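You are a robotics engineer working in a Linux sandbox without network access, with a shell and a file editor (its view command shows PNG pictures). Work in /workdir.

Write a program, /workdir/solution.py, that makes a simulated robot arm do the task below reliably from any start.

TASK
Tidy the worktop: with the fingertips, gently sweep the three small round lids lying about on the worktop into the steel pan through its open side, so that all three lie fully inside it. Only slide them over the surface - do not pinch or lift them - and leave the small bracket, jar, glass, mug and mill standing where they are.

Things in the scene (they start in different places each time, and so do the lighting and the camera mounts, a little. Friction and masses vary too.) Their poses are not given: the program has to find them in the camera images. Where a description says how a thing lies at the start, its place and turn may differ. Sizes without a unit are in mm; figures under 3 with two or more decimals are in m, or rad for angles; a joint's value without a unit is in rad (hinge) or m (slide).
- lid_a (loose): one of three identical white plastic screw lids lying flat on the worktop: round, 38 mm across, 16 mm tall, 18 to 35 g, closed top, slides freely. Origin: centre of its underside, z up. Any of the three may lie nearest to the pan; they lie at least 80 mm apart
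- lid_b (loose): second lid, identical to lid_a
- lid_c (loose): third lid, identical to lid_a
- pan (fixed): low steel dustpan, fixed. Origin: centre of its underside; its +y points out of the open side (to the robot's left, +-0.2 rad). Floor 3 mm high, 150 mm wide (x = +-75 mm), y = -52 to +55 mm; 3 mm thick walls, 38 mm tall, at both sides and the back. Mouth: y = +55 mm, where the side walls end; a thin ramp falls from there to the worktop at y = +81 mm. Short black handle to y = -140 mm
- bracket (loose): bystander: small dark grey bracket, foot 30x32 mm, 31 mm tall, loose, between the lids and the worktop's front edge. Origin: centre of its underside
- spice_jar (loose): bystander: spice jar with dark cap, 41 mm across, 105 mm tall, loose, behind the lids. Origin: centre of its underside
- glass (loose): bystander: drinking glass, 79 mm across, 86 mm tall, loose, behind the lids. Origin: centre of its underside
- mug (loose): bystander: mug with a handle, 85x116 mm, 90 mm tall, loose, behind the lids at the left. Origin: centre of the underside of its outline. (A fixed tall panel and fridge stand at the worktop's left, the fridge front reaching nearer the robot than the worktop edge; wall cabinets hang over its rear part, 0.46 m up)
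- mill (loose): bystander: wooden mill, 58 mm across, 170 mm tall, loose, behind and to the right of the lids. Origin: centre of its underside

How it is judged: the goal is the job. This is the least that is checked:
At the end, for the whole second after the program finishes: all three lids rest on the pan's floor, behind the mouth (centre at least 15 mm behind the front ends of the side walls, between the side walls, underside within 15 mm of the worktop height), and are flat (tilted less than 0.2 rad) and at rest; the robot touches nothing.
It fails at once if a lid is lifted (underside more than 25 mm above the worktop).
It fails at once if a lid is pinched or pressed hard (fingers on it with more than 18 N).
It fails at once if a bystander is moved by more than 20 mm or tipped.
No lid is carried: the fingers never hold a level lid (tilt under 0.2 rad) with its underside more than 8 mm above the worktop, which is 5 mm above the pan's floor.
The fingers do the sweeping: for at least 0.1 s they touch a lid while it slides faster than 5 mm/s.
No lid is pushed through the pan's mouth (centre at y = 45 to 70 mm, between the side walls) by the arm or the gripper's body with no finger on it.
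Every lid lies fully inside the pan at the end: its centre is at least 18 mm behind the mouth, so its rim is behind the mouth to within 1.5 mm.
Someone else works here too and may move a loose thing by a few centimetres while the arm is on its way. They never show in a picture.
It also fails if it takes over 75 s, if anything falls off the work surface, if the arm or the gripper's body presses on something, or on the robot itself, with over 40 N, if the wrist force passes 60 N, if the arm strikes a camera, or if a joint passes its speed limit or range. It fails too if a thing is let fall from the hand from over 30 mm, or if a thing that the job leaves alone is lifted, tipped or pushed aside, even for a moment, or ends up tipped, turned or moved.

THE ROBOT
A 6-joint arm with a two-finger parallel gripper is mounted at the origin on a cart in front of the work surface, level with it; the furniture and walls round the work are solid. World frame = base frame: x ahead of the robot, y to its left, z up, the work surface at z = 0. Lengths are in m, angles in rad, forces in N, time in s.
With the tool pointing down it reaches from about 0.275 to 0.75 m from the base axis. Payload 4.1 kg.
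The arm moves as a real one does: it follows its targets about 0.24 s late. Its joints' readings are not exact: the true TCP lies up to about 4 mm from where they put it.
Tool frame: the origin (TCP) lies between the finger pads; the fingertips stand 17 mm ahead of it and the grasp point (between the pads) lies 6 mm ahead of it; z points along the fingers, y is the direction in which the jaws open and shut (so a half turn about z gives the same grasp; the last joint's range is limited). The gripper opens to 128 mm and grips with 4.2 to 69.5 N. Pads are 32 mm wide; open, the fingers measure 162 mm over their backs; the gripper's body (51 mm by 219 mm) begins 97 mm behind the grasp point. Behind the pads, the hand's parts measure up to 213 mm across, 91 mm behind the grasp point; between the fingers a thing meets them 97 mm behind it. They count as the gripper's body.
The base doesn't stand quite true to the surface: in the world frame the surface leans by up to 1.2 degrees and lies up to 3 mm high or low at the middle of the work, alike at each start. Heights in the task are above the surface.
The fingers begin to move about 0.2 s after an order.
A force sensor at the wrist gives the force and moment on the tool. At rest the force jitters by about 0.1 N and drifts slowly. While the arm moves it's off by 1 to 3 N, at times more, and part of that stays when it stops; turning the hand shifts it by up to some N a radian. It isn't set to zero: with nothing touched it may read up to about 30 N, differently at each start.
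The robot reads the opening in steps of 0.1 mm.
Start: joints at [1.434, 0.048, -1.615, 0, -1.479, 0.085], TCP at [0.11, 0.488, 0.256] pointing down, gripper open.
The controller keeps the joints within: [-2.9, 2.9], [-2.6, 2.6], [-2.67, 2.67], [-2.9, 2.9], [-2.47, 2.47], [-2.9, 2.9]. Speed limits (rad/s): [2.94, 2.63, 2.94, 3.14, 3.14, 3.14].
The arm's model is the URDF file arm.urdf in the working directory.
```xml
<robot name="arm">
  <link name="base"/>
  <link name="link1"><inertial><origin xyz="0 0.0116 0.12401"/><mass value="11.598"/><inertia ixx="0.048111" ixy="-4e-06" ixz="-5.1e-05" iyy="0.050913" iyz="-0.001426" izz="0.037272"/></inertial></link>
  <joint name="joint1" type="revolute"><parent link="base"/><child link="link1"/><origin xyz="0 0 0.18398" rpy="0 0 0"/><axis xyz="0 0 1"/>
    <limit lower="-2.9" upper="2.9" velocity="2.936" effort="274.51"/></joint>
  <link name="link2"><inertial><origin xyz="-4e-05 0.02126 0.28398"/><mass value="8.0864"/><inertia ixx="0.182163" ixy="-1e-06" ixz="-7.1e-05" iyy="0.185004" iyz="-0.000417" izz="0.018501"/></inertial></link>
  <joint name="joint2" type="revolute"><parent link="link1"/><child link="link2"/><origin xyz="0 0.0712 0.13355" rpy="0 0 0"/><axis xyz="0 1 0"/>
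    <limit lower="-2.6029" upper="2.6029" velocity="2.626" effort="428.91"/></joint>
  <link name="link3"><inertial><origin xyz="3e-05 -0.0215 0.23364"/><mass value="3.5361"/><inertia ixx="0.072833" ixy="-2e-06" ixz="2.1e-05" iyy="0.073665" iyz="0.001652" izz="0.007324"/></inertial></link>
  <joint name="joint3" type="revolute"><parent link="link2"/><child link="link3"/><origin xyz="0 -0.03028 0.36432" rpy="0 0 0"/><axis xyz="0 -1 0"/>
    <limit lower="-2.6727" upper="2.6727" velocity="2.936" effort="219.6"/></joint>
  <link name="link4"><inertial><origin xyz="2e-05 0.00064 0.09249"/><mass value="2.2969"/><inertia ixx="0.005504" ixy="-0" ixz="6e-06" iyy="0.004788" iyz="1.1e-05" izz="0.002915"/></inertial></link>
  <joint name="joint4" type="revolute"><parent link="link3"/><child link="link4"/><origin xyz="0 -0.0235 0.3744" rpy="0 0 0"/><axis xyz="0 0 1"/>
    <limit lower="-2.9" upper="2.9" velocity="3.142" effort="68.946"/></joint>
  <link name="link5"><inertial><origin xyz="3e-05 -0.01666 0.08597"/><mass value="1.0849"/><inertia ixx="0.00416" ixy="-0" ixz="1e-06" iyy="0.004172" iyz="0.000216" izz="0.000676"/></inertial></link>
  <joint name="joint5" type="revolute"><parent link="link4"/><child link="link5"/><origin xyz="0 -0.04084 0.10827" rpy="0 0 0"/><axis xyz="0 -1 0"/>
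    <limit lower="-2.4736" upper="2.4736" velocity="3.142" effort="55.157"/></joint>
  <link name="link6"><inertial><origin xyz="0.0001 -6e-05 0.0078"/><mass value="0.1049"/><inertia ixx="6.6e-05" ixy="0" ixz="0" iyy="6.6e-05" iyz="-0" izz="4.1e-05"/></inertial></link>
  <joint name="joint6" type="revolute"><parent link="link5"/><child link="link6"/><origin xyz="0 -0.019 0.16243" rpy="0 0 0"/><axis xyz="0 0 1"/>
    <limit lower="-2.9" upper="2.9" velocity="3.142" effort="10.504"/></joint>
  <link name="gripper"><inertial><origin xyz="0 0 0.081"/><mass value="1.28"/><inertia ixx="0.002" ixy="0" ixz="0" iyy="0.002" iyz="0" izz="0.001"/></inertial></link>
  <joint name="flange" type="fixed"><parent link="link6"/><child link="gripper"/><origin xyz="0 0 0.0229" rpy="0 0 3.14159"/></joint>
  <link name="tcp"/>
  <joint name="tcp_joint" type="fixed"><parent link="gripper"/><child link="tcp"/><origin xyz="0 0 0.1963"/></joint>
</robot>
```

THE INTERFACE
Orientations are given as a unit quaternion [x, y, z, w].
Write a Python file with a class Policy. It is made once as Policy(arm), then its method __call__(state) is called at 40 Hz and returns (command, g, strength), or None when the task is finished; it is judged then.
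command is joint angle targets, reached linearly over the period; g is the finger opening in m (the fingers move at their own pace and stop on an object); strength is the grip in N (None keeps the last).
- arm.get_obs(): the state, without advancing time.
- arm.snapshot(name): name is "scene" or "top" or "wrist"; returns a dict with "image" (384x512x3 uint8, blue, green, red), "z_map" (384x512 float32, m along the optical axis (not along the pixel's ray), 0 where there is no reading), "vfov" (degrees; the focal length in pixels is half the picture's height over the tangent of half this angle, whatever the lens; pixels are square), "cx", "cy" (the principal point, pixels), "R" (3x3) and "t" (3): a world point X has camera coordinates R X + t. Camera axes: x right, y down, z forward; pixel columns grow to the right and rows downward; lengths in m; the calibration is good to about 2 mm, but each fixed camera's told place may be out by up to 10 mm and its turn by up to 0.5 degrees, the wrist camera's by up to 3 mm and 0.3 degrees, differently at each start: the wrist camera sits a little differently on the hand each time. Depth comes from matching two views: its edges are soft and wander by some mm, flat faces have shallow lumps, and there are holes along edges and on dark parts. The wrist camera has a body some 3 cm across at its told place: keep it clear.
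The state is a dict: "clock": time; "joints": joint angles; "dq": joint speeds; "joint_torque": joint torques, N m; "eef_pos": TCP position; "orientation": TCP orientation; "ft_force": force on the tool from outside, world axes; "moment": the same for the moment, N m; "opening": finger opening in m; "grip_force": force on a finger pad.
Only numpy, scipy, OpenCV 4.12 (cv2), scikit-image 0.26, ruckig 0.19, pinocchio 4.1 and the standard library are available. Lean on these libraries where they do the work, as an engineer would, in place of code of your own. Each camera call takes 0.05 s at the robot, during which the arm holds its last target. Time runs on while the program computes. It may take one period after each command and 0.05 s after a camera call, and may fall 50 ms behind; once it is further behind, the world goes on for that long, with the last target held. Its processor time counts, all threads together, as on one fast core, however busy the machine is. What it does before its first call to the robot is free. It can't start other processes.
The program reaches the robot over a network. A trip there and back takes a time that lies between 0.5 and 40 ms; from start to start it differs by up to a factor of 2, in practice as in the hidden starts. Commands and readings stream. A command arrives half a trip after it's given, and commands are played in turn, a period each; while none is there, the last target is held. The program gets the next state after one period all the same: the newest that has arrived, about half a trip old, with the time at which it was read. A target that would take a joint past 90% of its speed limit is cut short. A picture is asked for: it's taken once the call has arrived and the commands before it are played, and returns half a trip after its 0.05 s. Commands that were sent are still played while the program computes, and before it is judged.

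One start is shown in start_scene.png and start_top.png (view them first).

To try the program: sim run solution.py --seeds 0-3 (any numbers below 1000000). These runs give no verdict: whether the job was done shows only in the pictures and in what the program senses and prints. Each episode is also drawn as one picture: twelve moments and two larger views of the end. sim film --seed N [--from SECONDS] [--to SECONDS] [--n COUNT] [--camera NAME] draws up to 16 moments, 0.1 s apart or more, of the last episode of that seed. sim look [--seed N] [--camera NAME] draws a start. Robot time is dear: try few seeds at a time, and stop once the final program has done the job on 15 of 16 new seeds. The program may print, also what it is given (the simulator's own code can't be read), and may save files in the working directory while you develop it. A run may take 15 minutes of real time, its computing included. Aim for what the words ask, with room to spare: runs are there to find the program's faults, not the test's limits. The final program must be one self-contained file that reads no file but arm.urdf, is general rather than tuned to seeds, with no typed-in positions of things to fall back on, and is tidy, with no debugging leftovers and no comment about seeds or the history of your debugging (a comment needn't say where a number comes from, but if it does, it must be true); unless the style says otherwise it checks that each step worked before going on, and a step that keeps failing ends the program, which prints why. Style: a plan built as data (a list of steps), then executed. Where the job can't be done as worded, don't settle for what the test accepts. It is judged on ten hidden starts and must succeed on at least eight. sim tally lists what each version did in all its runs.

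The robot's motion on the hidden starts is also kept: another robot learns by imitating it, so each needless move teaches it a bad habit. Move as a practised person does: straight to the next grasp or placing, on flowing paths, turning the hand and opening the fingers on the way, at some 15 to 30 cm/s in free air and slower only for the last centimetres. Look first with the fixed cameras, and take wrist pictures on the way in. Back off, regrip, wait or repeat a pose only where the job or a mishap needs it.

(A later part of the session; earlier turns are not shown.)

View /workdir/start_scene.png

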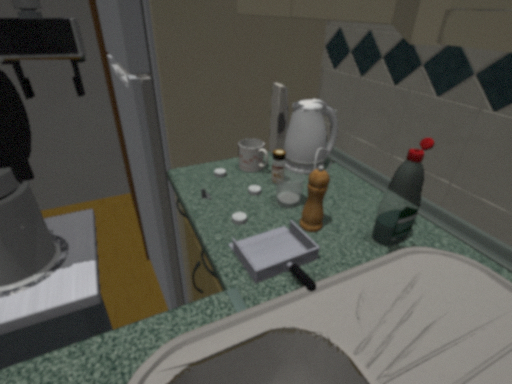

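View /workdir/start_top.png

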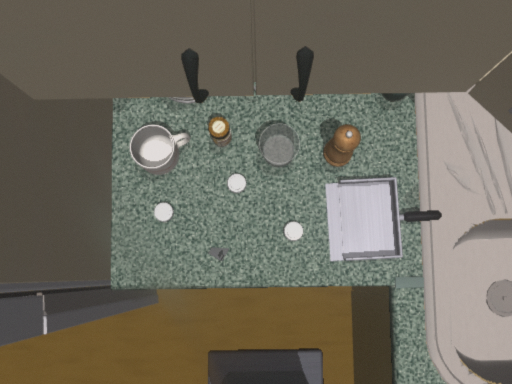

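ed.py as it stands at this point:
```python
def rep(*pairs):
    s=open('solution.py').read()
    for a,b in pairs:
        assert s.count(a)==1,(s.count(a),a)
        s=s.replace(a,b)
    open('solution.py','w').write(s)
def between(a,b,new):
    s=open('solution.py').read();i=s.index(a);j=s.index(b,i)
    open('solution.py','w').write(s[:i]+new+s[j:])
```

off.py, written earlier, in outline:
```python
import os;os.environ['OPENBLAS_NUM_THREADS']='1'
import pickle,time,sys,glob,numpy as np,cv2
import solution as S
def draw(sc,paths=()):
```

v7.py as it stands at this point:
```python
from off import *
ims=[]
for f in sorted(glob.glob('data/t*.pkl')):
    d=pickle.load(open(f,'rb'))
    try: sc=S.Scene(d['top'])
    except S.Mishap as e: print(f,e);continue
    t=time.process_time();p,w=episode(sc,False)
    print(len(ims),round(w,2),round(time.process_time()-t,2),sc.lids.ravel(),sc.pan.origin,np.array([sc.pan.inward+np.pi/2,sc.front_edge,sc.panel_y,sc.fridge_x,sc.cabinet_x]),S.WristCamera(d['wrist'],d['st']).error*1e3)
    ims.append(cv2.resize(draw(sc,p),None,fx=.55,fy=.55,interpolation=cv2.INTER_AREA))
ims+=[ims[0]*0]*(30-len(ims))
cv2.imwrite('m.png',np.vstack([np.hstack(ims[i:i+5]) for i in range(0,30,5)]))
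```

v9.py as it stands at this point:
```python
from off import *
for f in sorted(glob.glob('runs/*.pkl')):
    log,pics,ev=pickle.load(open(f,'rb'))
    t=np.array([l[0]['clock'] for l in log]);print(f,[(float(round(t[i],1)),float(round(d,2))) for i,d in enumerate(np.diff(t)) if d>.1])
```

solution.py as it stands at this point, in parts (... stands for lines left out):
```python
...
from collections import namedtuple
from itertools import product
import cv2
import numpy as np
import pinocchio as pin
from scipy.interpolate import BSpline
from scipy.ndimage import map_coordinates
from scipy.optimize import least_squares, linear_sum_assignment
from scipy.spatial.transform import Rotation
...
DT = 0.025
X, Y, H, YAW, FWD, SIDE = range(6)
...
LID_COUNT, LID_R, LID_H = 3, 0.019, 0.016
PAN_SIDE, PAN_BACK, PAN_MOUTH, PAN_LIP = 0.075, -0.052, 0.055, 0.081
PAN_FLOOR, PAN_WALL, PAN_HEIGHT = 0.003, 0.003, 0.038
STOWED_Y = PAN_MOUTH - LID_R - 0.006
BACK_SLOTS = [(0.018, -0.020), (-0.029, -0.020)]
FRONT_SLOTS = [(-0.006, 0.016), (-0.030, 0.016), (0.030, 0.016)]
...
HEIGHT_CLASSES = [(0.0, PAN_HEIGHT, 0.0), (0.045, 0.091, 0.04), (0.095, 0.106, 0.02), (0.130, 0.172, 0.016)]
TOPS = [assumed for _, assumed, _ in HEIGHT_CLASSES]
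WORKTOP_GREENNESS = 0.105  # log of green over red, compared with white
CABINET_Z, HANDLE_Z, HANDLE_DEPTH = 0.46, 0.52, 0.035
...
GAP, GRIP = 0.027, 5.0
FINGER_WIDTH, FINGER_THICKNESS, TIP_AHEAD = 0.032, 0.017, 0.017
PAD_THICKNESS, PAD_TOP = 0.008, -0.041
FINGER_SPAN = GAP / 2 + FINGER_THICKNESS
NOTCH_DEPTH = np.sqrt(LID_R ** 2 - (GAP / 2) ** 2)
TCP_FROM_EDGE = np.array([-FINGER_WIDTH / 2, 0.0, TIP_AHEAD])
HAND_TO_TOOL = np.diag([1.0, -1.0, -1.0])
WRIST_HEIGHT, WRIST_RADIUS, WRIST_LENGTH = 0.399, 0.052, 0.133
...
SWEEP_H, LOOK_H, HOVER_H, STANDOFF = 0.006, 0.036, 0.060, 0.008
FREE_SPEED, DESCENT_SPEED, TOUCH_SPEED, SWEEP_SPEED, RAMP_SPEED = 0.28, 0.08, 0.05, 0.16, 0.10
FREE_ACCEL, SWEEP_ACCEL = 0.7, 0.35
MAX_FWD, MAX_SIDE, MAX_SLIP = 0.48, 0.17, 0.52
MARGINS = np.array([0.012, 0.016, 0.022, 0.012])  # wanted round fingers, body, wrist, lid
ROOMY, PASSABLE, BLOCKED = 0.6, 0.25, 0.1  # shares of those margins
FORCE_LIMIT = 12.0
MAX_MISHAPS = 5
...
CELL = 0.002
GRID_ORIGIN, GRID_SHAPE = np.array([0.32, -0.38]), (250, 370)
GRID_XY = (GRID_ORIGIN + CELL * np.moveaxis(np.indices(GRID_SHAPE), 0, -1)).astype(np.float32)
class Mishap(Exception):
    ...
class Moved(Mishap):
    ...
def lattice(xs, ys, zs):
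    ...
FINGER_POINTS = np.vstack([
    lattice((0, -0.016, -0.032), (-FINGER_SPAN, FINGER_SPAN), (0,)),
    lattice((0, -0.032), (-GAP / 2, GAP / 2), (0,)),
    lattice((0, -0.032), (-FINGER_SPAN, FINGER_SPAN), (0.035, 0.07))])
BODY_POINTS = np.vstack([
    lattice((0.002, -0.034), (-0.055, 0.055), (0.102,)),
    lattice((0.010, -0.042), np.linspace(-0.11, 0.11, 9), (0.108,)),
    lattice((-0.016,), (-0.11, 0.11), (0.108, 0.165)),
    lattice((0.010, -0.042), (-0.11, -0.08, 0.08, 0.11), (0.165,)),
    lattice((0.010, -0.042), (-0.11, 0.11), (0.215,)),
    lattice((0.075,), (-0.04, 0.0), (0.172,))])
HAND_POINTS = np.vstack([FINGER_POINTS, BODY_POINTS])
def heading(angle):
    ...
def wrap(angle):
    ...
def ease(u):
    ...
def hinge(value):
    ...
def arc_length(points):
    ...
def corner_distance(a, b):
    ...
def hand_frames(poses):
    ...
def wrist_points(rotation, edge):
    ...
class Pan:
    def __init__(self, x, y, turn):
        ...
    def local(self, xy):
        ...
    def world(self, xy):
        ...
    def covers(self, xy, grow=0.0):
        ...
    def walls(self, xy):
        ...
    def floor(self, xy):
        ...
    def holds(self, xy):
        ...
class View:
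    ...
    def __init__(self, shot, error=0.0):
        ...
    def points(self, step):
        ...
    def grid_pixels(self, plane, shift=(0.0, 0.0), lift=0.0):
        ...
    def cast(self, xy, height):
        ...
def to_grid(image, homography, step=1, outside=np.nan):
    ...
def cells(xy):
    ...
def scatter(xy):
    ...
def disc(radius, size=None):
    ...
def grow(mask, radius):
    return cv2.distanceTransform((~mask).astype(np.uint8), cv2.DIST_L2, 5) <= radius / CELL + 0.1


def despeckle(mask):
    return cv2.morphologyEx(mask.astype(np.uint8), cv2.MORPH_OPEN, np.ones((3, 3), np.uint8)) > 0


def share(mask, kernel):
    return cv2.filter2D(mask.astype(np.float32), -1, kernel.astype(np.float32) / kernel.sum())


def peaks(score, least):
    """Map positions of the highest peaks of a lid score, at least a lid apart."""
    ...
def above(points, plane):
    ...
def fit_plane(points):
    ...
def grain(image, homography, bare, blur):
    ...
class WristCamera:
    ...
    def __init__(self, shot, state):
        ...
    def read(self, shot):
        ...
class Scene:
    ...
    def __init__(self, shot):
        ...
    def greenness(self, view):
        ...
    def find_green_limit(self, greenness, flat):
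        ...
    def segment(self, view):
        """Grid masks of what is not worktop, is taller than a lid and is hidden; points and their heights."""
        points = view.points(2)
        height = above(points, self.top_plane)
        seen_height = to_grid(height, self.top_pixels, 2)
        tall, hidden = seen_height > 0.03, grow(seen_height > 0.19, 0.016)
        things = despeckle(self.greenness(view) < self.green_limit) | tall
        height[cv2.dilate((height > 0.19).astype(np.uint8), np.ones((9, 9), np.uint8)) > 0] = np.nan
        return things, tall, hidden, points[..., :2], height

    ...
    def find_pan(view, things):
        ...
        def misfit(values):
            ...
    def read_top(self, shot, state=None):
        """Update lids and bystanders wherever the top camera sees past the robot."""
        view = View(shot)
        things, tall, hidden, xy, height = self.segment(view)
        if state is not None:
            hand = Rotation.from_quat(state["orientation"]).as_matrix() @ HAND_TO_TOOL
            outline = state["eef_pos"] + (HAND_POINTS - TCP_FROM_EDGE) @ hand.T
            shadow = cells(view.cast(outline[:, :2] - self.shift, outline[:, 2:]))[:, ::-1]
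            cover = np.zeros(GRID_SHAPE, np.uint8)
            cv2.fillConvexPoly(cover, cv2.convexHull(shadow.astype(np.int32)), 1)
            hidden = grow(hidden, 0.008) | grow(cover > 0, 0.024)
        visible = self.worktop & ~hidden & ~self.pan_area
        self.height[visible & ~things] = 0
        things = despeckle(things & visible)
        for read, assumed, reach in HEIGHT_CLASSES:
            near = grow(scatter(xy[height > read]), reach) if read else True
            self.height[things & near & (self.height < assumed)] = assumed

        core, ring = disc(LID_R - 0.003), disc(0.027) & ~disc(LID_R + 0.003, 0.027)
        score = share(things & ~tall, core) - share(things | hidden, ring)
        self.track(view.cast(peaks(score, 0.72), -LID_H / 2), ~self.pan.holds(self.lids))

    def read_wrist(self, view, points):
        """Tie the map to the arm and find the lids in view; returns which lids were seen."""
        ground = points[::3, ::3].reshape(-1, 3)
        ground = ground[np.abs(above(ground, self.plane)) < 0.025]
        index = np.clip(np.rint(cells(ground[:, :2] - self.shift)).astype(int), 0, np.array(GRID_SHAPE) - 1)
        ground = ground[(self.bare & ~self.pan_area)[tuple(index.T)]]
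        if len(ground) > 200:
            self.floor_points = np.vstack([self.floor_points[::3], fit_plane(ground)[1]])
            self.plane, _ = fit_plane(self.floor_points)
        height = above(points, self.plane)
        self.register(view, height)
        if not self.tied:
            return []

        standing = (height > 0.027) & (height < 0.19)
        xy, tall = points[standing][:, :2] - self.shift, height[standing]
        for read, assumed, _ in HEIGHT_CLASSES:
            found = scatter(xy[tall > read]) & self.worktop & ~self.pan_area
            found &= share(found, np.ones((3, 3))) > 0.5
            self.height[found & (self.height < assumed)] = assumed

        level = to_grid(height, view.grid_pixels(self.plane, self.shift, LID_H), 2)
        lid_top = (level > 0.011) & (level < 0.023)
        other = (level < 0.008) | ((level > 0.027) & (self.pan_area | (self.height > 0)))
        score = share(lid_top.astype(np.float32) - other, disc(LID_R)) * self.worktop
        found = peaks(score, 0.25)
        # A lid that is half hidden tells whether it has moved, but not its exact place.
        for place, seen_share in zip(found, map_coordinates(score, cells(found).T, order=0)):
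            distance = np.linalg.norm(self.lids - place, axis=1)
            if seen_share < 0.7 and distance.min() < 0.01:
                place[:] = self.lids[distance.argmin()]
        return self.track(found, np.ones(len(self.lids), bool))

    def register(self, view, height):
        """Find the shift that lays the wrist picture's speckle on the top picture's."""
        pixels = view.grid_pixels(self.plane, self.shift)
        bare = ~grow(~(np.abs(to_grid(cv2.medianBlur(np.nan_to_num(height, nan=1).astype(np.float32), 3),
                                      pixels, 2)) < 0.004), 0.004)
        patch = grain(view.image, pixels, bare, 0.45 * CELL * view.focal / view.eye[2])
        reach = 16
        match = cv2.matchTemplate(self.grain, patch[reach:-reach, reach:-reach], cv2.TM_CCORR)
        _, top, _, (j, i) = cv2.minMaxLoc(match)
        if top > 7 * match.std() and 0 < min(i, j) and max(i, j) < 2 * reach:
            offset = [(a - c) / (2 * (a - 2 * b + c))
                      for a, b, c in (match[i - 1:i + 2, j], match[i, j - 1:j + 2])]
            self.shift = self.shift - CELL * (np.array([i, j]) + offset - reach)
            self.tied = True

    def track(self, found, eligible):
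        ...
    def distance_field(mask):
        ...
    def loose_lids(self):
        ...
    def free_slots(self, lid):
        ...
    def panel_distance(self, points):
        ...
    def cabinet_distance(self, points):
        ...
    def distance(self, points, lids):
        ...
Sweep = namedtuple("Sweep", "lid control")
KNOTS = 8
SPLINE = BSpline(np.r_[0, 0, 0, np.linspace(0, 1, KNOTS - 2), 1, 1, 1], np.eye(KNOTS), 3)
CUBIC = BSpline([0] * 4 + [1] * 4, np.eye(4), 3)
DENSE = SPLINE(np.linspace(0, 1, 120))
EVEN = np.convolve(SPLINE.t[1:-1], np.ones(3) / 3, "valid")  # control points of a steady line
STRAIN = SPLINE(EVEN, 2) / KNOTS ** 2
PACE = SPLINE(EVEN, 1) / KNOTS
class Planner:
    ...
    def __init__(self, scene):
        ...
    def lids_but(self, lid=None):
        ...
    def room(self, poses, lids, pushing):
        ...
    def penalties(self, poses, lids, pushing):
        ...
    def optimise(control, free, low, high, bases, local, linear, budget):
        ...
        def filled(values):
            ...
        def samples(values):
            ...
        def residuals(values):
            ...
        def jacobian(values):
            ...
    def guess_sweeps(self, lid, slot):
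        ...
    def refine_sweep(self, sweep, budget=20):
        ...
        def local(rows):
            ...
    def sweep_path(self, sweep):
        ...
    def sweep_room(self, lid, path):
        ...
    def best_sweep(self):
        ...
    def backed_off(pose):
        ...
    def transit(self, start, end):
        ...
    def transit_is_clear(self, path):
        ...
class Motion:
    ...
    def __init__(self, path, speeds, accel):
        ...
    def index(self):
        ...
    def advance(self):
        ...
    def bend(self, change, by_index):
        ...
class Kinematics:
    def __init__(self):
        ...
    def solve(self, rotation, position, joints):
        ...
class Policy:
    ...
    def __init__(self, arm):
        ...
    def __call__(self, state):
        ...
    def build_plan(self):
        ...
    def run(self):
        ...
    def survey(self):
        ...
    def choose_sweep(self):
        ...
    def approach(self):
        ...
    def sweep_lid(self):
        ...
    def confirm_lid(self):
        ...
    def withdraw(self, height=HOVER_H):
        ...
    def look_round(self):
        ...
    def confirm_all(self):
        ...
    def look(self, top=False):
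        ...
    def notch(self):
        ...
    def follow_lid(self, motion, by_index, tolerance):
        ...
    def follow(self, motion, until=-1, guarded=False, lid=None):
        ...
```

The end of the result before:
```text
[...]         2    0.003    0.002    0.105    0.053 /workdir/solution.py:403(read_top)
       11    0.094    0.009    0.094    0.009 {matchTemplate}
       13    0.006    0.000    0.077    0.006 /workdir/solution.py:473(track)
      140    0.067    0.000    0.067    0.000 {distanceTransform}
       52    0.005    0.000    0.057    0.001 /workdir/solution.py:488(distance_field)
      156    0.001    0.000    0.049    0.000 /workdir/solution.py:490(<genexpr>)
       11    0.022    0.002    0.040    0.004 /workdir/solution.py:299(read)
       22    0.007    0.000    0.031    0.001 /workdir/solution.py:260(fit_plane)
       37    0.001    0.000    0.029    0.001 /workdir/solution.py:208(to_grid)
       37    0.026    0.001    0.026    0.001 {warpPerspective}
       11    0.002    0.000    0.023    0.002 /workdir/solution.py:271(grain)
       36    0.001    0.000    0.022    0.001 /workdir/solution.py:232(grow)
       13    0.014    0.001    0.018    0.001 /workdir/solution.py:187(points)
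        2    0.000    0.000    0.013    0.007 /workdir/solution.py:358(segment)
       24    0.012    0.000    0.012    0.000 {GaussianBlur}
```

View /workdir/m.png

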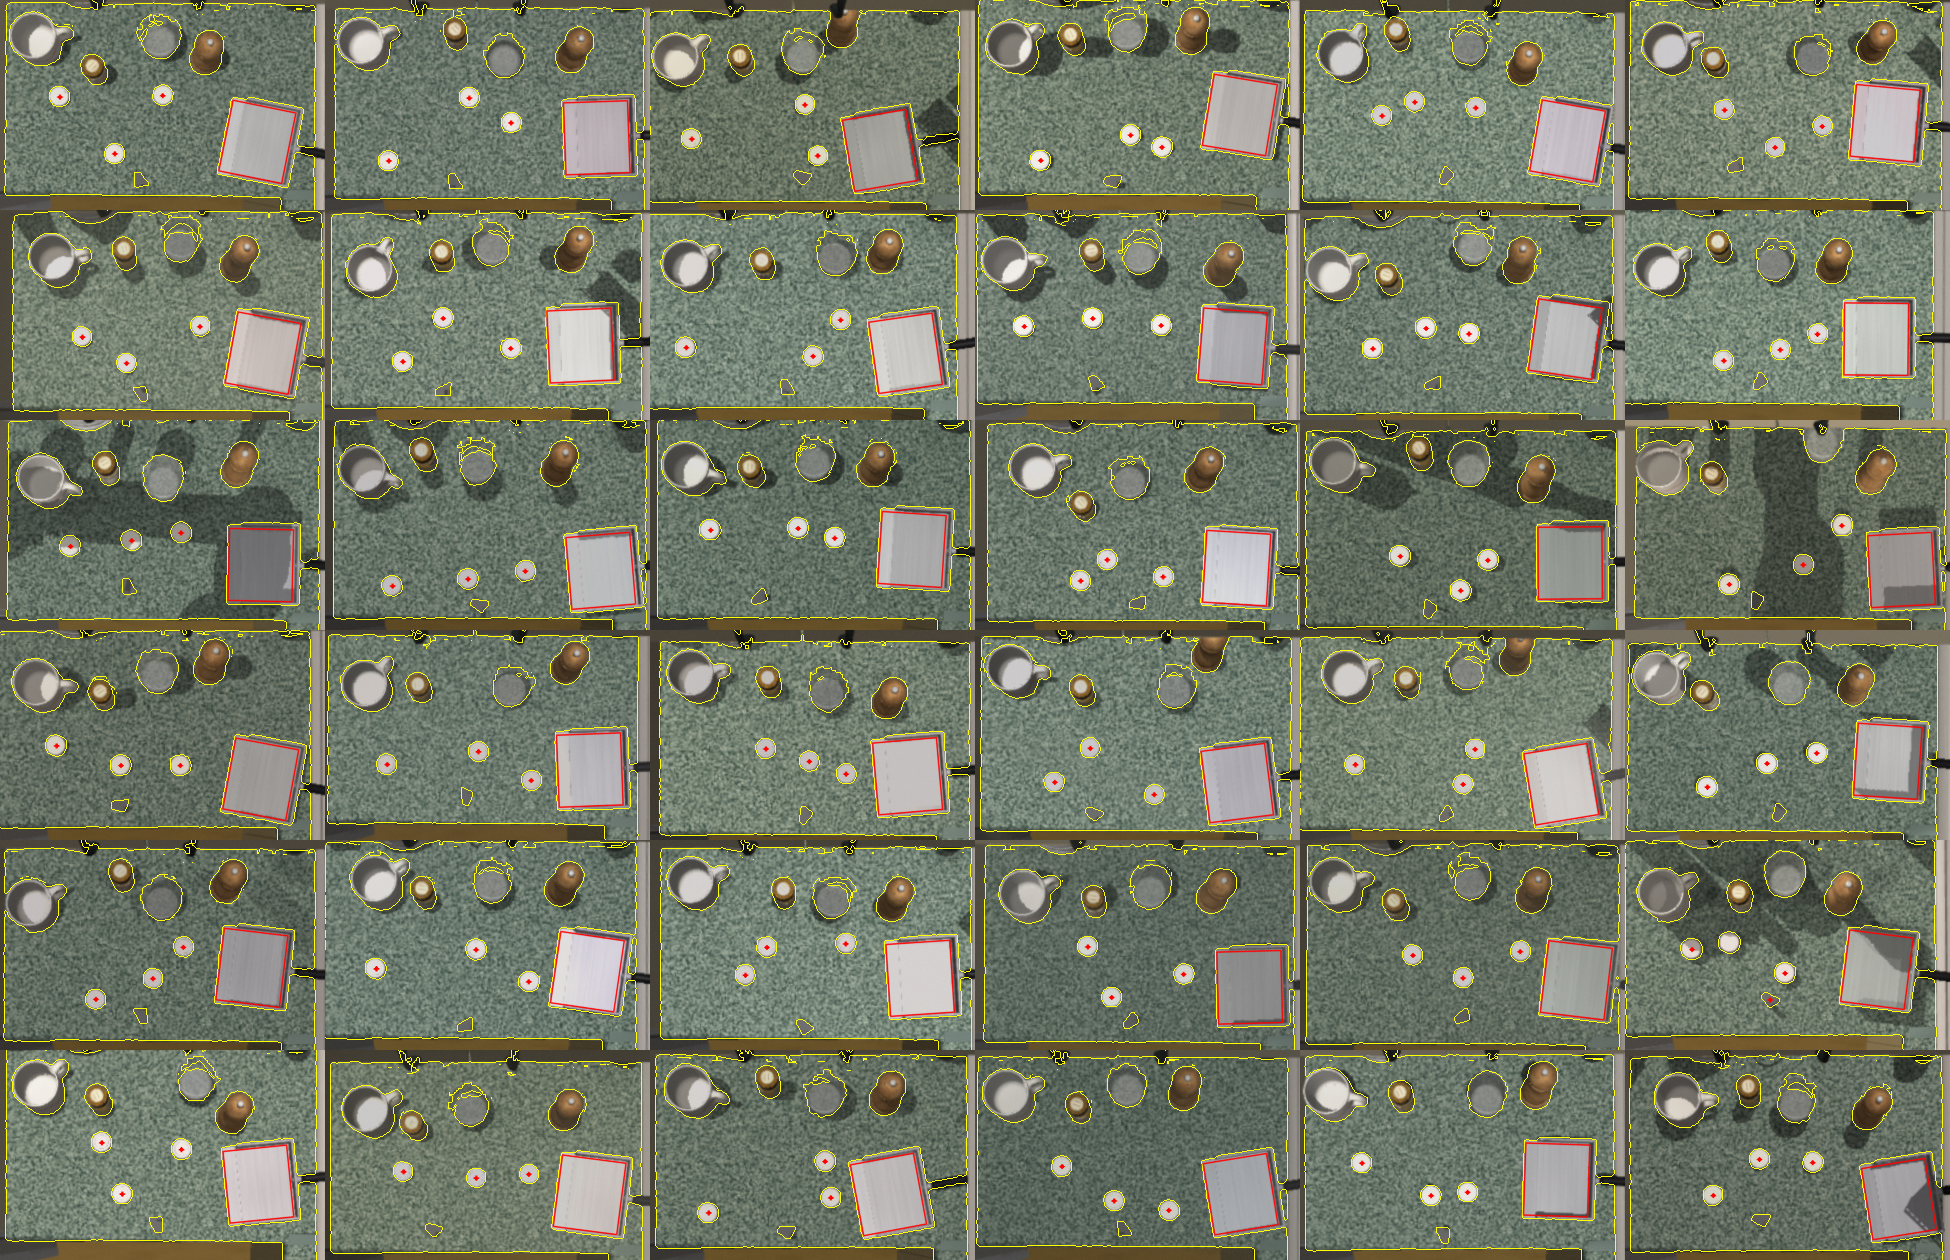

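```bash
cd /workdir; python3 - <<'E'
from ed import *
rep(("tall, hidden = seen_height > 0.03,","tall, hidden = seen_height > 0.04,"),
("core, ring = disc(LID_R - 0.003), disc(0.027) & ~disc(LID_R + 0.003, 0.027)","core, ring = disc(LID_R), disc(0.029) & ~disc(LID_R + 0.005, 0.029)"),
("peaks(score, 0.72)","peaks(score, 0.76)"),
("found &= share(found, np.ones((3, 3))) > 0.5","found &= cv2.medianBlur(found.astype(np.uint8), 3) > 0"),
("""        level = to_grid(height, view.grid""","""        level = to_grid(height, view.grid"""),
("""    return cv2.filter2D(mask.astype(np.float32), -1, kernel.astype(np.float32) / kernel.sum())
""",'''    """The mean of the mask under the kernel, round each cell."""
    mean = np.zeros(GRID_SHAPE, np.float32)
    near = box_round(mask != 0, len(kernel))
    mean[near] = cv2.filter2D(mask[near].astype(np.float32), -1, (kernel / kernel.sum()).astype(np.float32))
    return mean
'''),
("def share(mask",'''def box_round(mask, border):
    """Slices of the least box that holds the mask's cells and a border."""
    j, i, columns, rows = cv2.boundingRect(mask.astype(np.uint8))
    return np.s_[max(i - border, 0):i + rows + border, max(j - border, 0):j + columns + border]


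def share(mask'''),
("""        match = cv2.matchTemplate(self.grain, patch[reach:-reach, reach:-reach], cv2.TM_CCORR)
""","""        near = box_round(bare, reach + 1)
        match = cv2.matchTemplate(self.grain[near], patch[near][reach:-reach, reach:-reach], cv2.TM_CCORR)
"""),
("        reach = 16\n","        reach = 6 if self.tied else 16\n"),
("if top > 7 * match.std() and","if top > 8 * np.median(np.abs(match)) and"),
("        patch = grain(view.image","        if bare.sum() < 500:\n            return\n        patch = grain(view.image"),
)
E
cat > v11.py <<'E'
from off import *
op=S.peaks;rec=[]
def pk(score,least):
    S.LID_COUNT=5;f=op(score,.05);S.LID_COUNT=3
    rec.append([float(score[max(int(c[0])-3,0):int(c[0])+4,max(int(c[1])-3,0):int(c[1])+4].max().round(2)) for c in S.cells(f)]);return op(score,least)
S.peaks=pk
for f in sorted(glob.glob('data/*')):S.Scene(pickle.load(open(f,'rb'))['top'])
print('third',min(r[2] for r in rec),'fourth',max(r[3] for r in rec))
om=cv2.matchTemplate;rat=[]
def mt(*a):
    m=om(*a);rat.append(round(float(m.max()/np.median(abs(m))),1));return m
cv2.matchTemplate=mt
for f in sorted(glob.glob('runs/*.pkl')):
    log,pics,ev=pickle.load(open(f,'rb'));sc=S.Scene(pics[0][2]);w=S.WristCamera(pics[1][2],pics[1][1]);rec.clear();rat.clear();T=[]
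    for n,st,c in pics[2:]:
        if n=='wrist':t=time.process_time();sc.read_wrist(*w.read(c));T.append(time.process_time()-t)
    print(f,np.mean(T).round(3),rat,sc.shift*1e3,'\n   ',[[round(x,2) for x in r] for r in rec])
E
python3 v11.py
```

```text
third 1.0 fourth 0.6600000262260437
runs/-0.0172.pkl 0.037 [56.0, 22.9, 24.0, 17.7, 31.1, 26.2, 18.1, 28.2, 22.6, 12.0, 22.7] [-5.545  2.518] 
    [[0.92], [0.9, 0.85], [0.87, 0.31], [0.93, 0.17], [0.85, 0.42, 0.18], [0.87], [0.98, 0.94], [0.88], [0.81], [0.97, 0.92, 0.9], [0.95, 0.92, 0.91, 0.09]]
runs/-0.0264.pkl 0.029 [60.8, 23.9, 22.1, 24.5, 30.5, 26.9, 20.6, 31.5, 27.1, 15.7, 21.3] [-1.399  4.713] 
    [[0.9, 0.06], [0.83, 0.56], [0.88, 0.27], [0.93], [0.86], [0.83, 0.07], [0.95, 0.92, 0.15], [0.89, 0.15], [0.77], [0.92, 0.89, 0.76], [0.92, 0.9, 0.9]]
runs/0.0022.pkl 0.026 [61.7, 25.3, 22.2, 14.7, 21.9, 25.5, 15.1, 20.9, 22.5, 13.7, 18.2] [-0.912  8.706] 
    [[0.91], [0.84, 0.09], [0.83, 0.08], [0.89, 0.12], [0.89, 0.88, 0.19], [0.81], [0.96, 0.91, 0.16], [0.88], [0.83], [0.96, 0.93, 0.91], [0.96, 0.92, 0.91, 0.21]]
runs/0.0082.pkl 0.035 [48.0, 21.4, 17.7, 19.2, 23.6, 16.5, 15.6, 27.1, 20.8, 13.5, 15.0] [-0.982  2.663] 
    [[0.92, 0.31, 0.2, 0.22], [0.82, 0.11], [0.81, 0.1, 0.07], [0.91, 0.11], [0.85, 0.22, 0.14], [0.84, 0.09], [0.97, 0.95, 0.38, 0.06, 0.13], [0.84], [0.8], [0.95, 0.92, 0.91, 0.2], [0.94, 0.93, 0.92]]
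runs/0.0094.pkl 0.034 [53.2, 25.7, 26.9, 21.7, 26.4, 26.4, 15.2, 27.5, 27.3, 23.5, 10.7, 20.2] [  5.216 -10.997] 
    [[0.87, 0.2], [0.88, 0.87, 0.15], [0.87], [0.94], [0.83, 0.28, 0.18], [0.84], [0.96, 0.94, 0.19, 0.11], [0.92, 0.91], [0.91], [0.75], [0.94, 0.92, 0.89], [0.93, 0.92, 0.92]]
runs/0.0111.pkl 0.042 [50.6, 21.8, 16.6, 16.9, 31.0, 21.3, 15.8, 30.3, 19.6, 14.5, 15.1] [ 7.732 -1.356] 
    [[0.54], [0.82], [0.84, 0.19], [0.92], [0.92, 0.84], [0.87], [0.94, 0.88, 0.15], [0.87], [0.84], [0.94, 0.93, 0.92], [0.94, 0.94, 0.93]]
runs/0.0115.pkl 0.031 [62.5, 28.8, 23.9, 21.4, 21.6, 19.7, 13.4, 25.9, 19.9, 7.8, 19.3] [-4.927  0.956] 
    [[0.93, 0.89], [0.93, 0.9], [0.88, 0.27], [0.89], [0.9], [0.82], [0.95, 0.86, 0.17], [0.87, 0.28], [0.86], [0.95, 0.94, 0.93], [0.98, 0.95, 0.9, 0.08]]
runs/0.0170.pkl 0.032 [63.9, 24.7, 18.3, 16.8, 29.0, 20.8, 13.1, 36.0, 22.8, 14.6, 20.5] [-9.444 -0.787] 
    [[0.91, 0.41, 0.33], [0.86, 0.76], [0.83, 0.36], [0.94, 0.09], [0.83, 0.18, 0.08], [0.83], [0.96, 0.91], [0.84], [0.85], [0.94, 0.94, 0.92], [0.94, 0.92, 0.92, 0.21]]
```

```bash
cd /workdir; cat > v12.py <<'E'
from off import *
op=S.peaks;rec=[]
def pk(score,least):
    if least<.5:
        S.LID_COUNT=5;f=op(score,.15);S.LID_COUNT=3
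        for p in f:
            s=float(S.map_coordinates(score,S.cells(p)[:,None],order=0)[0])
            if s<.75: print('   k',K,'score %.2f'%s,p,'to lid %.0f'%(1e3*np.linalg.norm(ev[min(K,len(ev)-1)][1]-p,axis=1).min()),'pan',sc.pan.local(p),'to thing %.0f'%(1e3*sc.distance(np.r_[p,-1][None],[])[0]))
    return op(score,least)
S.peaks=pk
for f in sorted(glob.glob('runs/*.pkl')):
    log,pics,ev=pickle.load(open(f,'rb'));sc=S.Scene(pics[0][2]);w=S.WristCamera(pics[1][2],pics[1][1]);K=0;print(f)
    for n,st,c in pics[2:]:
        if n=='wrist':sc.read_wrist(*w.read(c));K+=1
E
python3 v12.py
```

```text
runs/-0.0172.pkl
   k 2 score 0.31 [ 0.554 -0.01 ] to lid 1 pan [0.02  0.207] to thing 91
   k 3 score 0.17 [ 0.597 -0.255] to lid 118 pan [ 0.088 -0.031] to thing 12
   k 4 score 0.42 [ 0.702 -0.035] to lid 148 pan [0.169 0.198] to thing -17
   k 4 score 0.17 [ 0.67  -0.133] to lid 169 pan [0.148 0.097] to thing -17
runs/-0.0264.pkl
   k 1 score 0.56 [0.56 0.  ] to lid 0 pan [0.037 0.224] to thing 110
   k 2 score 0.27 [ 0.704 -0.148] to lid 126 pan [0.188 0.082] to thing -14
   k 6 score 0.15 [ 0.599 -0.258] to lid 72 pan [ 0.089 -0.032] to thing 13
   k 7 score 0.14 [0.679 0.22 ] to lid 147 pan [0.146 0.449] to thing -25
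runs/0.0022.pkl
   k 6 score 0.16 [ 0.593 -0.269] to lid 72 pan [ 0.088 -0.034] to thing 11
   k 10 score 0.20 [ 0.65  -0.177] to lid 151 pan [0.148 0.056] to thing -18
runs/0.0082.pkl
   k 0 score 0.31 [0.484 0.019] to lid 0 pan [-0.069  0.229] to thing 69
   k 4 score 0.22 [0.556 0.117] to lid 4 pan [-0.006  0.333] to thing 69
   k 6 score 0.38 [ 0.662 -0.188] to lid 127 pan [0.128 0.038] to thing -10
   k 9 score 0.20 [ 0.663 -0.174] to lid 132 pan [0.127 0.053] to thing -14
runs/0.0094.pkl
   k 1 score 0.15 [0.642 0.018] to lid 76 pan [0.188 0.143] to thing -13
   k 4 score 0.28 [0.691 0.021] to lid 123 pan [0.237 0.138] to thing -9
   k 4 score 0.18 [ 0.698 -0.061] to lid 148 pan [0.23  0.055] to thing -16
   k 6 score 0.19 [ 0.572 -0.165] to lid 71 pan [ 0.088 -0.026] to thing 12
runs/0.0111.pkl
   k 0 score 0.54 [0.545 0.153] to lid 0 pan [-0.017  0.386] to thing 88
   k 2 score 0.19 [ 0.621 -0.125] to lid 120 pan [0.106 0.125] to thing -15
   k 6 score 0.15 [ 0.575 -0.275] to lid 73 pan [ 0.087 -0.031] to thing 11
runs/0.0115.pkl
   k 2 score 0.27 [ 0.671 -0.01 ] to lid 152 pan [0.136 0.231] to thing -12
   k 6 score 0.17 [ 0.572 -0.258] to lid 73 pan [ 0.087 -0.032] to thing 10
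   k 7 score 0.28 [0.772 0.162] to lid 192 pan [0.201 0.419] to thing -7
runs/0.0170.pkl
   k 0 score 0.41 [ 0.485 -0.051] to lid 0 pan [-0.09   0.161] to thing 96
   k 0 score 0.32 [0.508 0.011] to lid 3 pan [-0.077  0.226] to thing 83
   k 2 score 0.36 [ 0.524 -0.003] to lid 2 pan [-0.059  0.214] to thing 103
   k 4 score 0.18 [0.686 0.013] to lid 162 pan [0.098 0.258] to thing -12
   k 10 score 0.19 [ 0.687 -0.123] to lid 167 pan [0.122 0.123] to thing -15
```

```bash
cd /workdir; python3 - <<'E'
from ed import *
rep(("peaks(score, 0.76)","peaks(score, 0.8)"),
("""disc(LID_R)) * self.worktop
        found = peaks(score, 0.25)""","""disc(LID_R))
        score *= self.worktop & ~grow(self.pan_walls | (self.height > PAN_HEIGHT + 0.01), 0.012)
        found = peaks(score, 0.2)"""),
("8 * np.median","7 * np.median"))
E
python3 v12.py | awk '$3=="score" && $4>=0.2'; python3 v7.py | awk '$2<0.8' | cut -c1-80
cat solution.py dbg.txt - > fault.py <<'E'

class Policy(Policy):
    n=0;m=0
    def approach(s):
        s.n+=1
        if s.n==2:   # believed position wrong: found only at the last look
            d=np.array([.014,-.026]);s.scene.lids[s.sweep.lid]+=d;s.choose_sweep()
        return super().approach()
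    def sweep_lid(s):
        s.m+=1
        if s.m==3:   # fingers pass over the lid
            def g():
                s.trim=.016
                for _ in range(10):
                    yield from s.follow(Motion(np.array([s.pose,s.pose+[0,0,1e-4,0,0,0],s.pose+[0,0,2e-4,0,0,0]]),np.ones(3),1))
                try: yield from super(Policy,s).sweep_lid()
                finally: s.pose=s.pose+[0,0,s.trim,0,0,0];s.trim=0
            return g()
        return super().sweep_lid()
E
sim run fault.py --seeds 7-7 | cut -c1-170;  cat solution.py dbg.txt > dev.py; sim run dev.py --seeds 8-13 | grep -v 'look h' | cut -c1-190
```

```text
   k 2 score 0.31 [ 0.554 -0.01 ] to lid 1 pan [0.02  0.207] to thing 91
   k 1 score 0.56 [0.56 0.  ] to lid 0 pan [0.037 0.224] to thing 110
   k 0 score 0.31 [0.484 0.019] to lid 0 pan [-0.069  0.229] to thing 69
   k 4 score 0.22 [0.556 0.117] to lid 4 pan [-0.006  0.333] to thing 69
   k 0 score 0.54 [0.545 0.153] to lid 0 pan [-0.017  0.386] to thing 88
   k 0 score 0.41 [ 0.485 -0.051] to lid 0 pan [-0.09   0.161] to thing 96
   k 0 score 0.32 [0.508 0.011] to lid 3 pan [-0.077  0.226] to thing 83
   k 2 score 0.36 [ 0.524 -0.003] to lid 2 pan [-0.059  0.214] to thing 103
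10 0.78 0.26 [ 0.438 -0.002  0.499 -0.057  0.506  0.118] [ 0.493 -0.235] [0.007 
14 0.73 0.24 [ 0.491 -0.073  0.516  0.     0.541  0.087] [ 0.488 -0.21 ] [0.085 
18 0.67 0.25 [ 0.46   0.127  0.502  0.013  0.565 -0.048] [ 0.522 -0.198] [-0.119
28 0.42 0.61 [ 0.488  0.057  0.494 -0.016  0.553  0.195] [ 0.519 -0.208] [-0.032
seed 7: ran (25.56 s, 1.13 s of it while the program computed)
  peaks (forces smoothed over 0.04 s; joint_speed as a share of its limit): {'wrist_N': 1.32, 'joint_speed': 0.3}
  printed:
      lid 0 [ 0.478 -0.046  0.006 -1.45   0.01  -0.   ] room 0.99
    2.90 look h=0.076  seen [0, 1] d [0.0, -0.0, -1.0, -2.7, 0.0, 0.0] shift [-4.8  0.9] pl [  0.3 -12.8  -3.3] map+- 0 0
    3.45 look h=0.036  seen [0, 2] d [-0.9, 0.1, 0.0, 0.0, -1.7, -1.2] shift [-5.1  1.4] pl [  1.4 -13.4  -3.7] map+- 0 0
    4.65 look h=0.006  seen [0, 2] d [-0.6, -0.7, 0.0, 0.0, 0.0, 0.0] shift [-5.1  1.7] pl [  1.3 -13.2  -3.4] map+- 0 0
    6.31 look h=0.009 top seen [0] d [-0.9, -7.8, 1.0, 2.7, 1.7, 1.3] shift [-5.4  2.9] pl [  0.7 -11.   -3. ] map+- 168 128
      lid 2 [ 0.558 -0.     0.005 -1.808  0.007  0.078] room 0.97
      lid 2 [ 0.574 -0.027  0.006 -2.042  0.054  0.041] room 0.97
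    7.96 look h=0.036  seen [2] d [0.0, 0.0, 0.0, 0.0, -14.6, 25.4] shift [-5.5  1.5] pl [  2.2 -10.9  -3.6] map+- 99 0
    8.0 s, approach: the lid has been moved by 29 mm.
      lid 2 [ 0.558 -0.001  0.006 -1.822  0.005  0.009] room 0.97
    9.02 look h=0.035  seen [2] d [0.0, 0.0, 0.0, 0.0, -0.3, 0.2] shift [-5.4  1.2] pl [  2.2 -11.   -3.6] map+- 71 0
    10.58 look h=0.006  seen [2] d [0.0, 0.0, 0.0, 0.0, -0.5, 0.0] shift [-5.4  1.6] pl [  1.5 -11.9  -3.2] map+- 3 0
    12.26 look h=0.009 top seen [0, 2] d [0.1, -0.6, 0.0, 0.0, -0.7, -7.6] shift [-5.4  2.7] pl [  1.4 -11.   -3.1] map+- 114 233
      lid 1 [ 0.499  0.163  0.006 -1.49   0.096  0.001] room 1.01
    14.40 look h=0.036  seen [1] d [0.0, 0.0, -0.3, -1.6, 0.0, 0.0] shift [-4.9  0.5] pl [  1.6 -12.5  -3.5] map+- 14 0
    17.16 look h=0.006  seen [] d [0.0, 0.0, 0.0, 0.0, 0.0, 0.0] shift [-5.2  1.7] pl [  1.4 -12.4  -3.3] map+- 0 0
    17.2 s, sweep_lid: the lid slipped from the fingertips.
    18.03 look h=0.090 top seen [] d [0.0, 0.0, 0.0, 0.0, 0.0, 0.0] shift [-5.5  1.8] pl [  0.7 -11.4  -3. ] map+- 559 131
      lid 1 [ 0.513 -0.053  0.006 -1.569  0.001  0.   ] room 1.53
    18.91 look h=0.034  seen [] d [0.0, 0.0, 0.0, 0.0, 0.0, 0.0] shift [-5.4  1.6] pl [  0.9 -11.1  -3. ] map+- 10 0
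    18.9 s, approach: the lid is not to be seen where it was.
    19.71 look h=0.090 top seen [] d [0.0, 0.0, 0.0, 0.0, 0.0, 0.0] shift [-5.4  1.6] pl [  1.3 -11.5  -3.4] map+- 58 90
      lid 1 [ 0.513 -0.053  0.006 -1.569  0.001  0.   ] room 1.53
    20.44 look h=0.035  seen [] d [0.0, 0.0, 0.0, 0.0, 0.0, 0.0] shift [-5.4  1.6] pl [  1.2 -11.4  -3.2] map+- 3 0
    20.4 s, approach: the lid is not to be seen where it was.
    21.22 look h=0.090 top seen [] d [0.0, 0.0, 0.0, 0.0, 0.0, 0.0] shift [-5.4  1.5] pl [  1.1 -11.2  -3.2] map+- 75 59
      lid 1 [ 0.513 -0.053  0.006 -1.569  0.001  0.   ] room 1.53
    22.05 look h=0.035  seen [] d [0.0, 0.0, 0.0, 0.0, 0.0, 0.0] shift [-5.3  1.6] pl [  1.3 -11.2  -3.3] map+- 1 0
    22.1 s, approach: the lid is not to be seen where it was.
    22.82 look h=0.090 top seen [] d [0.0, 0.0, 0.0, 0.0, 0.0, 0.0] shift [-5.4  1.6] pl [  1.2 -11.5  -3.3] map+- 72 45
      lid 1 [ 0.513 -0.053  0.006 -1.569  0.001  0.   ] room 1.53
    23.60 look h=0.035  seen [] d [0.0, 0.0, 0.0, 0.0, 0.0, 0.0] shift [-5.4  1.6] pl [  1.2 -11.6  -3.3] map+- 0 0
    23.6 s, approach: the lid is not to be seen where it was.
    Stopped: too many steps failed.
    runs/-0.0172.pkl pan-local [-0.029 -0.019 -0.016  0.153  0.018 -0.019] maxgrip 0.11467625259648173
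seed 7 drawn, picture: /workdir/pics/film_47_7.png
1 run
seed 8: ran (21.53 s, 0.86 s of it while the program computed)
  peaks (forces smoothed over 0.04 s; joint_speed as a share of its limit): {'wrist_N': 1.26, 'joint_speed': 0.33}; upsets: ['lid_a was moved 16 mm at 3.2 s']
  printed:
      lid 1 [ 0.542 -0.073  0.005 -2.602  0.318  0.05 ] room 0.97
      lid 2 [ 0.491  0.024  0.006 -1.799  0.003  0.   ] room 1.08
      lid 0 [ 0.498  0.188  0.006 -1.565  0.178  0.005] room 0.92
    All three lids lie in the pan.
    runs/0.0026.pkl pan-local [-0.008  0.017  0.015 -0.018 -0.031 -0.02 ] maxgrip 0.21102732783516487
seed 9: ran (19.59 s, 0.7 s of it while the program computed)
  peaks (forces smoothed over 0.04 s; joint_speed as a share of its limit): {'wrist_N': 1.19, 'joint_speed': 0.35}; upsets: ['lid_a was moved 22 mm at 3.2 s']
  printed:
      lid 1 [ 0.492 -0.044  0.006 -2.11   0.    -0.   ] room 0.97
      lid 2 [ 0.54   0.147  0.005 -1.611  0.081  0.056] room 0.98
      lid 0 [ 0.46   0.028  0.006 -1.847  0.    -0.   ] room 0.98
    All three lids lie in the pan.
    runs/0.0115.pkl pan-local [-0.008  0.016  0.017 -0.02  -0.031 -0.02 ] maxgrip 0.14278683680458926
seed 10: ran (22.21 s, 2.27 s of it while the program computed)
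  peaks (forces smoothed over 0.04 s; joint_speed as a share of its limit): {'wrist_N': 1.05, 'joint_speed': 0.24}
  printed:
      lid 0 [ 0.475 -0.046  0.006 -1.401  0.01  -0.   ] room 0.98
      lid 1 [ 0.491  0.077  0.006 -1.466  0.013 -0.   ] room 0.93
      lid 2 [ 0.554  0.216  0.005 -1.776  0.246  0.059] room 0.92
    All three lids lie in the pan.
    runs/-0.0034.pkl pan-local [-0.029 -0.019  0.017 -0.019 -0.007  0.018] maxgrip 0.2658860353494674
seed 11: ran (19.93 s, 1.42 s of it while the program computed)
  peaks (forces smoothed over 0.04 s; joint_speed as a share of its limit): {'wrist_N': 1.03, 'joint_speed': 0.24}
  printed:
      lid 0 [ 0.444 -0.029  0.006 -1.579  0.002 -0.   ] room 0.99
      lid 2 [ 0.507  0.024  0.006 -1.671  0.002  0.   ] room 1.06
      lid 1 [ 0.45   0.114  0.006 -1.431  0.021  0.   ] room 0.94
    All three lids lie in the pan.
    runs/-0.0051.pkl pan-local [-0.03  -0.019 -0.007  0.016  0.017 -0.02 ] maxgrip 0.10565027348838463
seed 12: ran (20.58 s, 0.49 s of it while the program computed)
  peaks (forces smoothed over 0.04 s; joint_speed as a share of its limit): {'wrist_N': 1.28, 'joint_speed': 0.23}
  printed:
      lid 1 [ 0.509 -0.046  0.006 -1.749  0.002  0.   ] room 1.02
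      lid 2 [ 0.547  0.109  0.006 -1.725  0.003 -0.001] room 0.94
      lid 0 [ 0.448  0.216  0.006 -1.282  0.234  0.   ] room 0.90
    All three lids lie in the pan.
    runs/-0.0166.pkl pan-local [-0.007  0.018 -0.03  -0.018  0.016 -0.018] maxgrip 0.15352560156543404
seed 13: ran (20.44 s, 0.53 s of it while the program computed)
  peaks (forces smoothed over 0.04 s; joint_speed as a share of its limit): {'wrist_N': 1.21, 'joint_speed': 0.23}; upsets: ['lid_a was moved 32 mm at 2.6 s']
  printed:
      lid 0 [ 0.471 -0.054  0.006 -1.603  0.009  0.   ] room 0.97
    3.6 s, approach: the lid has been moved by 33 mm.
      lid 0 [ 0.45  -0.082  0.006 -1.205  0.004  0.   ] room 0.98
      lid 2 [ 0.547  0.052  0.006 -1.744  0.001  0.   ] room 0.99
      lid 1 [ 0.489  0.187  0.006 -1.543  0.15   0.   ] room 1.08
    All three lids lie in the pan.
    runs/0.0208.pkl pan-local [-0.03  -0.019 -0.007  0.017  0.016 -0.019] maxgrip 0.1538860871187353
seed 8 drawn, picture: /workdir/pics/film_53_8.png
seed 9 drawn, picture: /workdir/pics/film_53_9.png
seed 10 drawn, picture: /workdir/pics/film_53_10.png
seed 11 drawn, picture: /workdir/pics/film_53_11.png
seed 12 drawn, picture: /workdir/pics/film_53_12.png
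seed 13 drawn, picture: /workdir/pics/film_53_13.png
6 run
```

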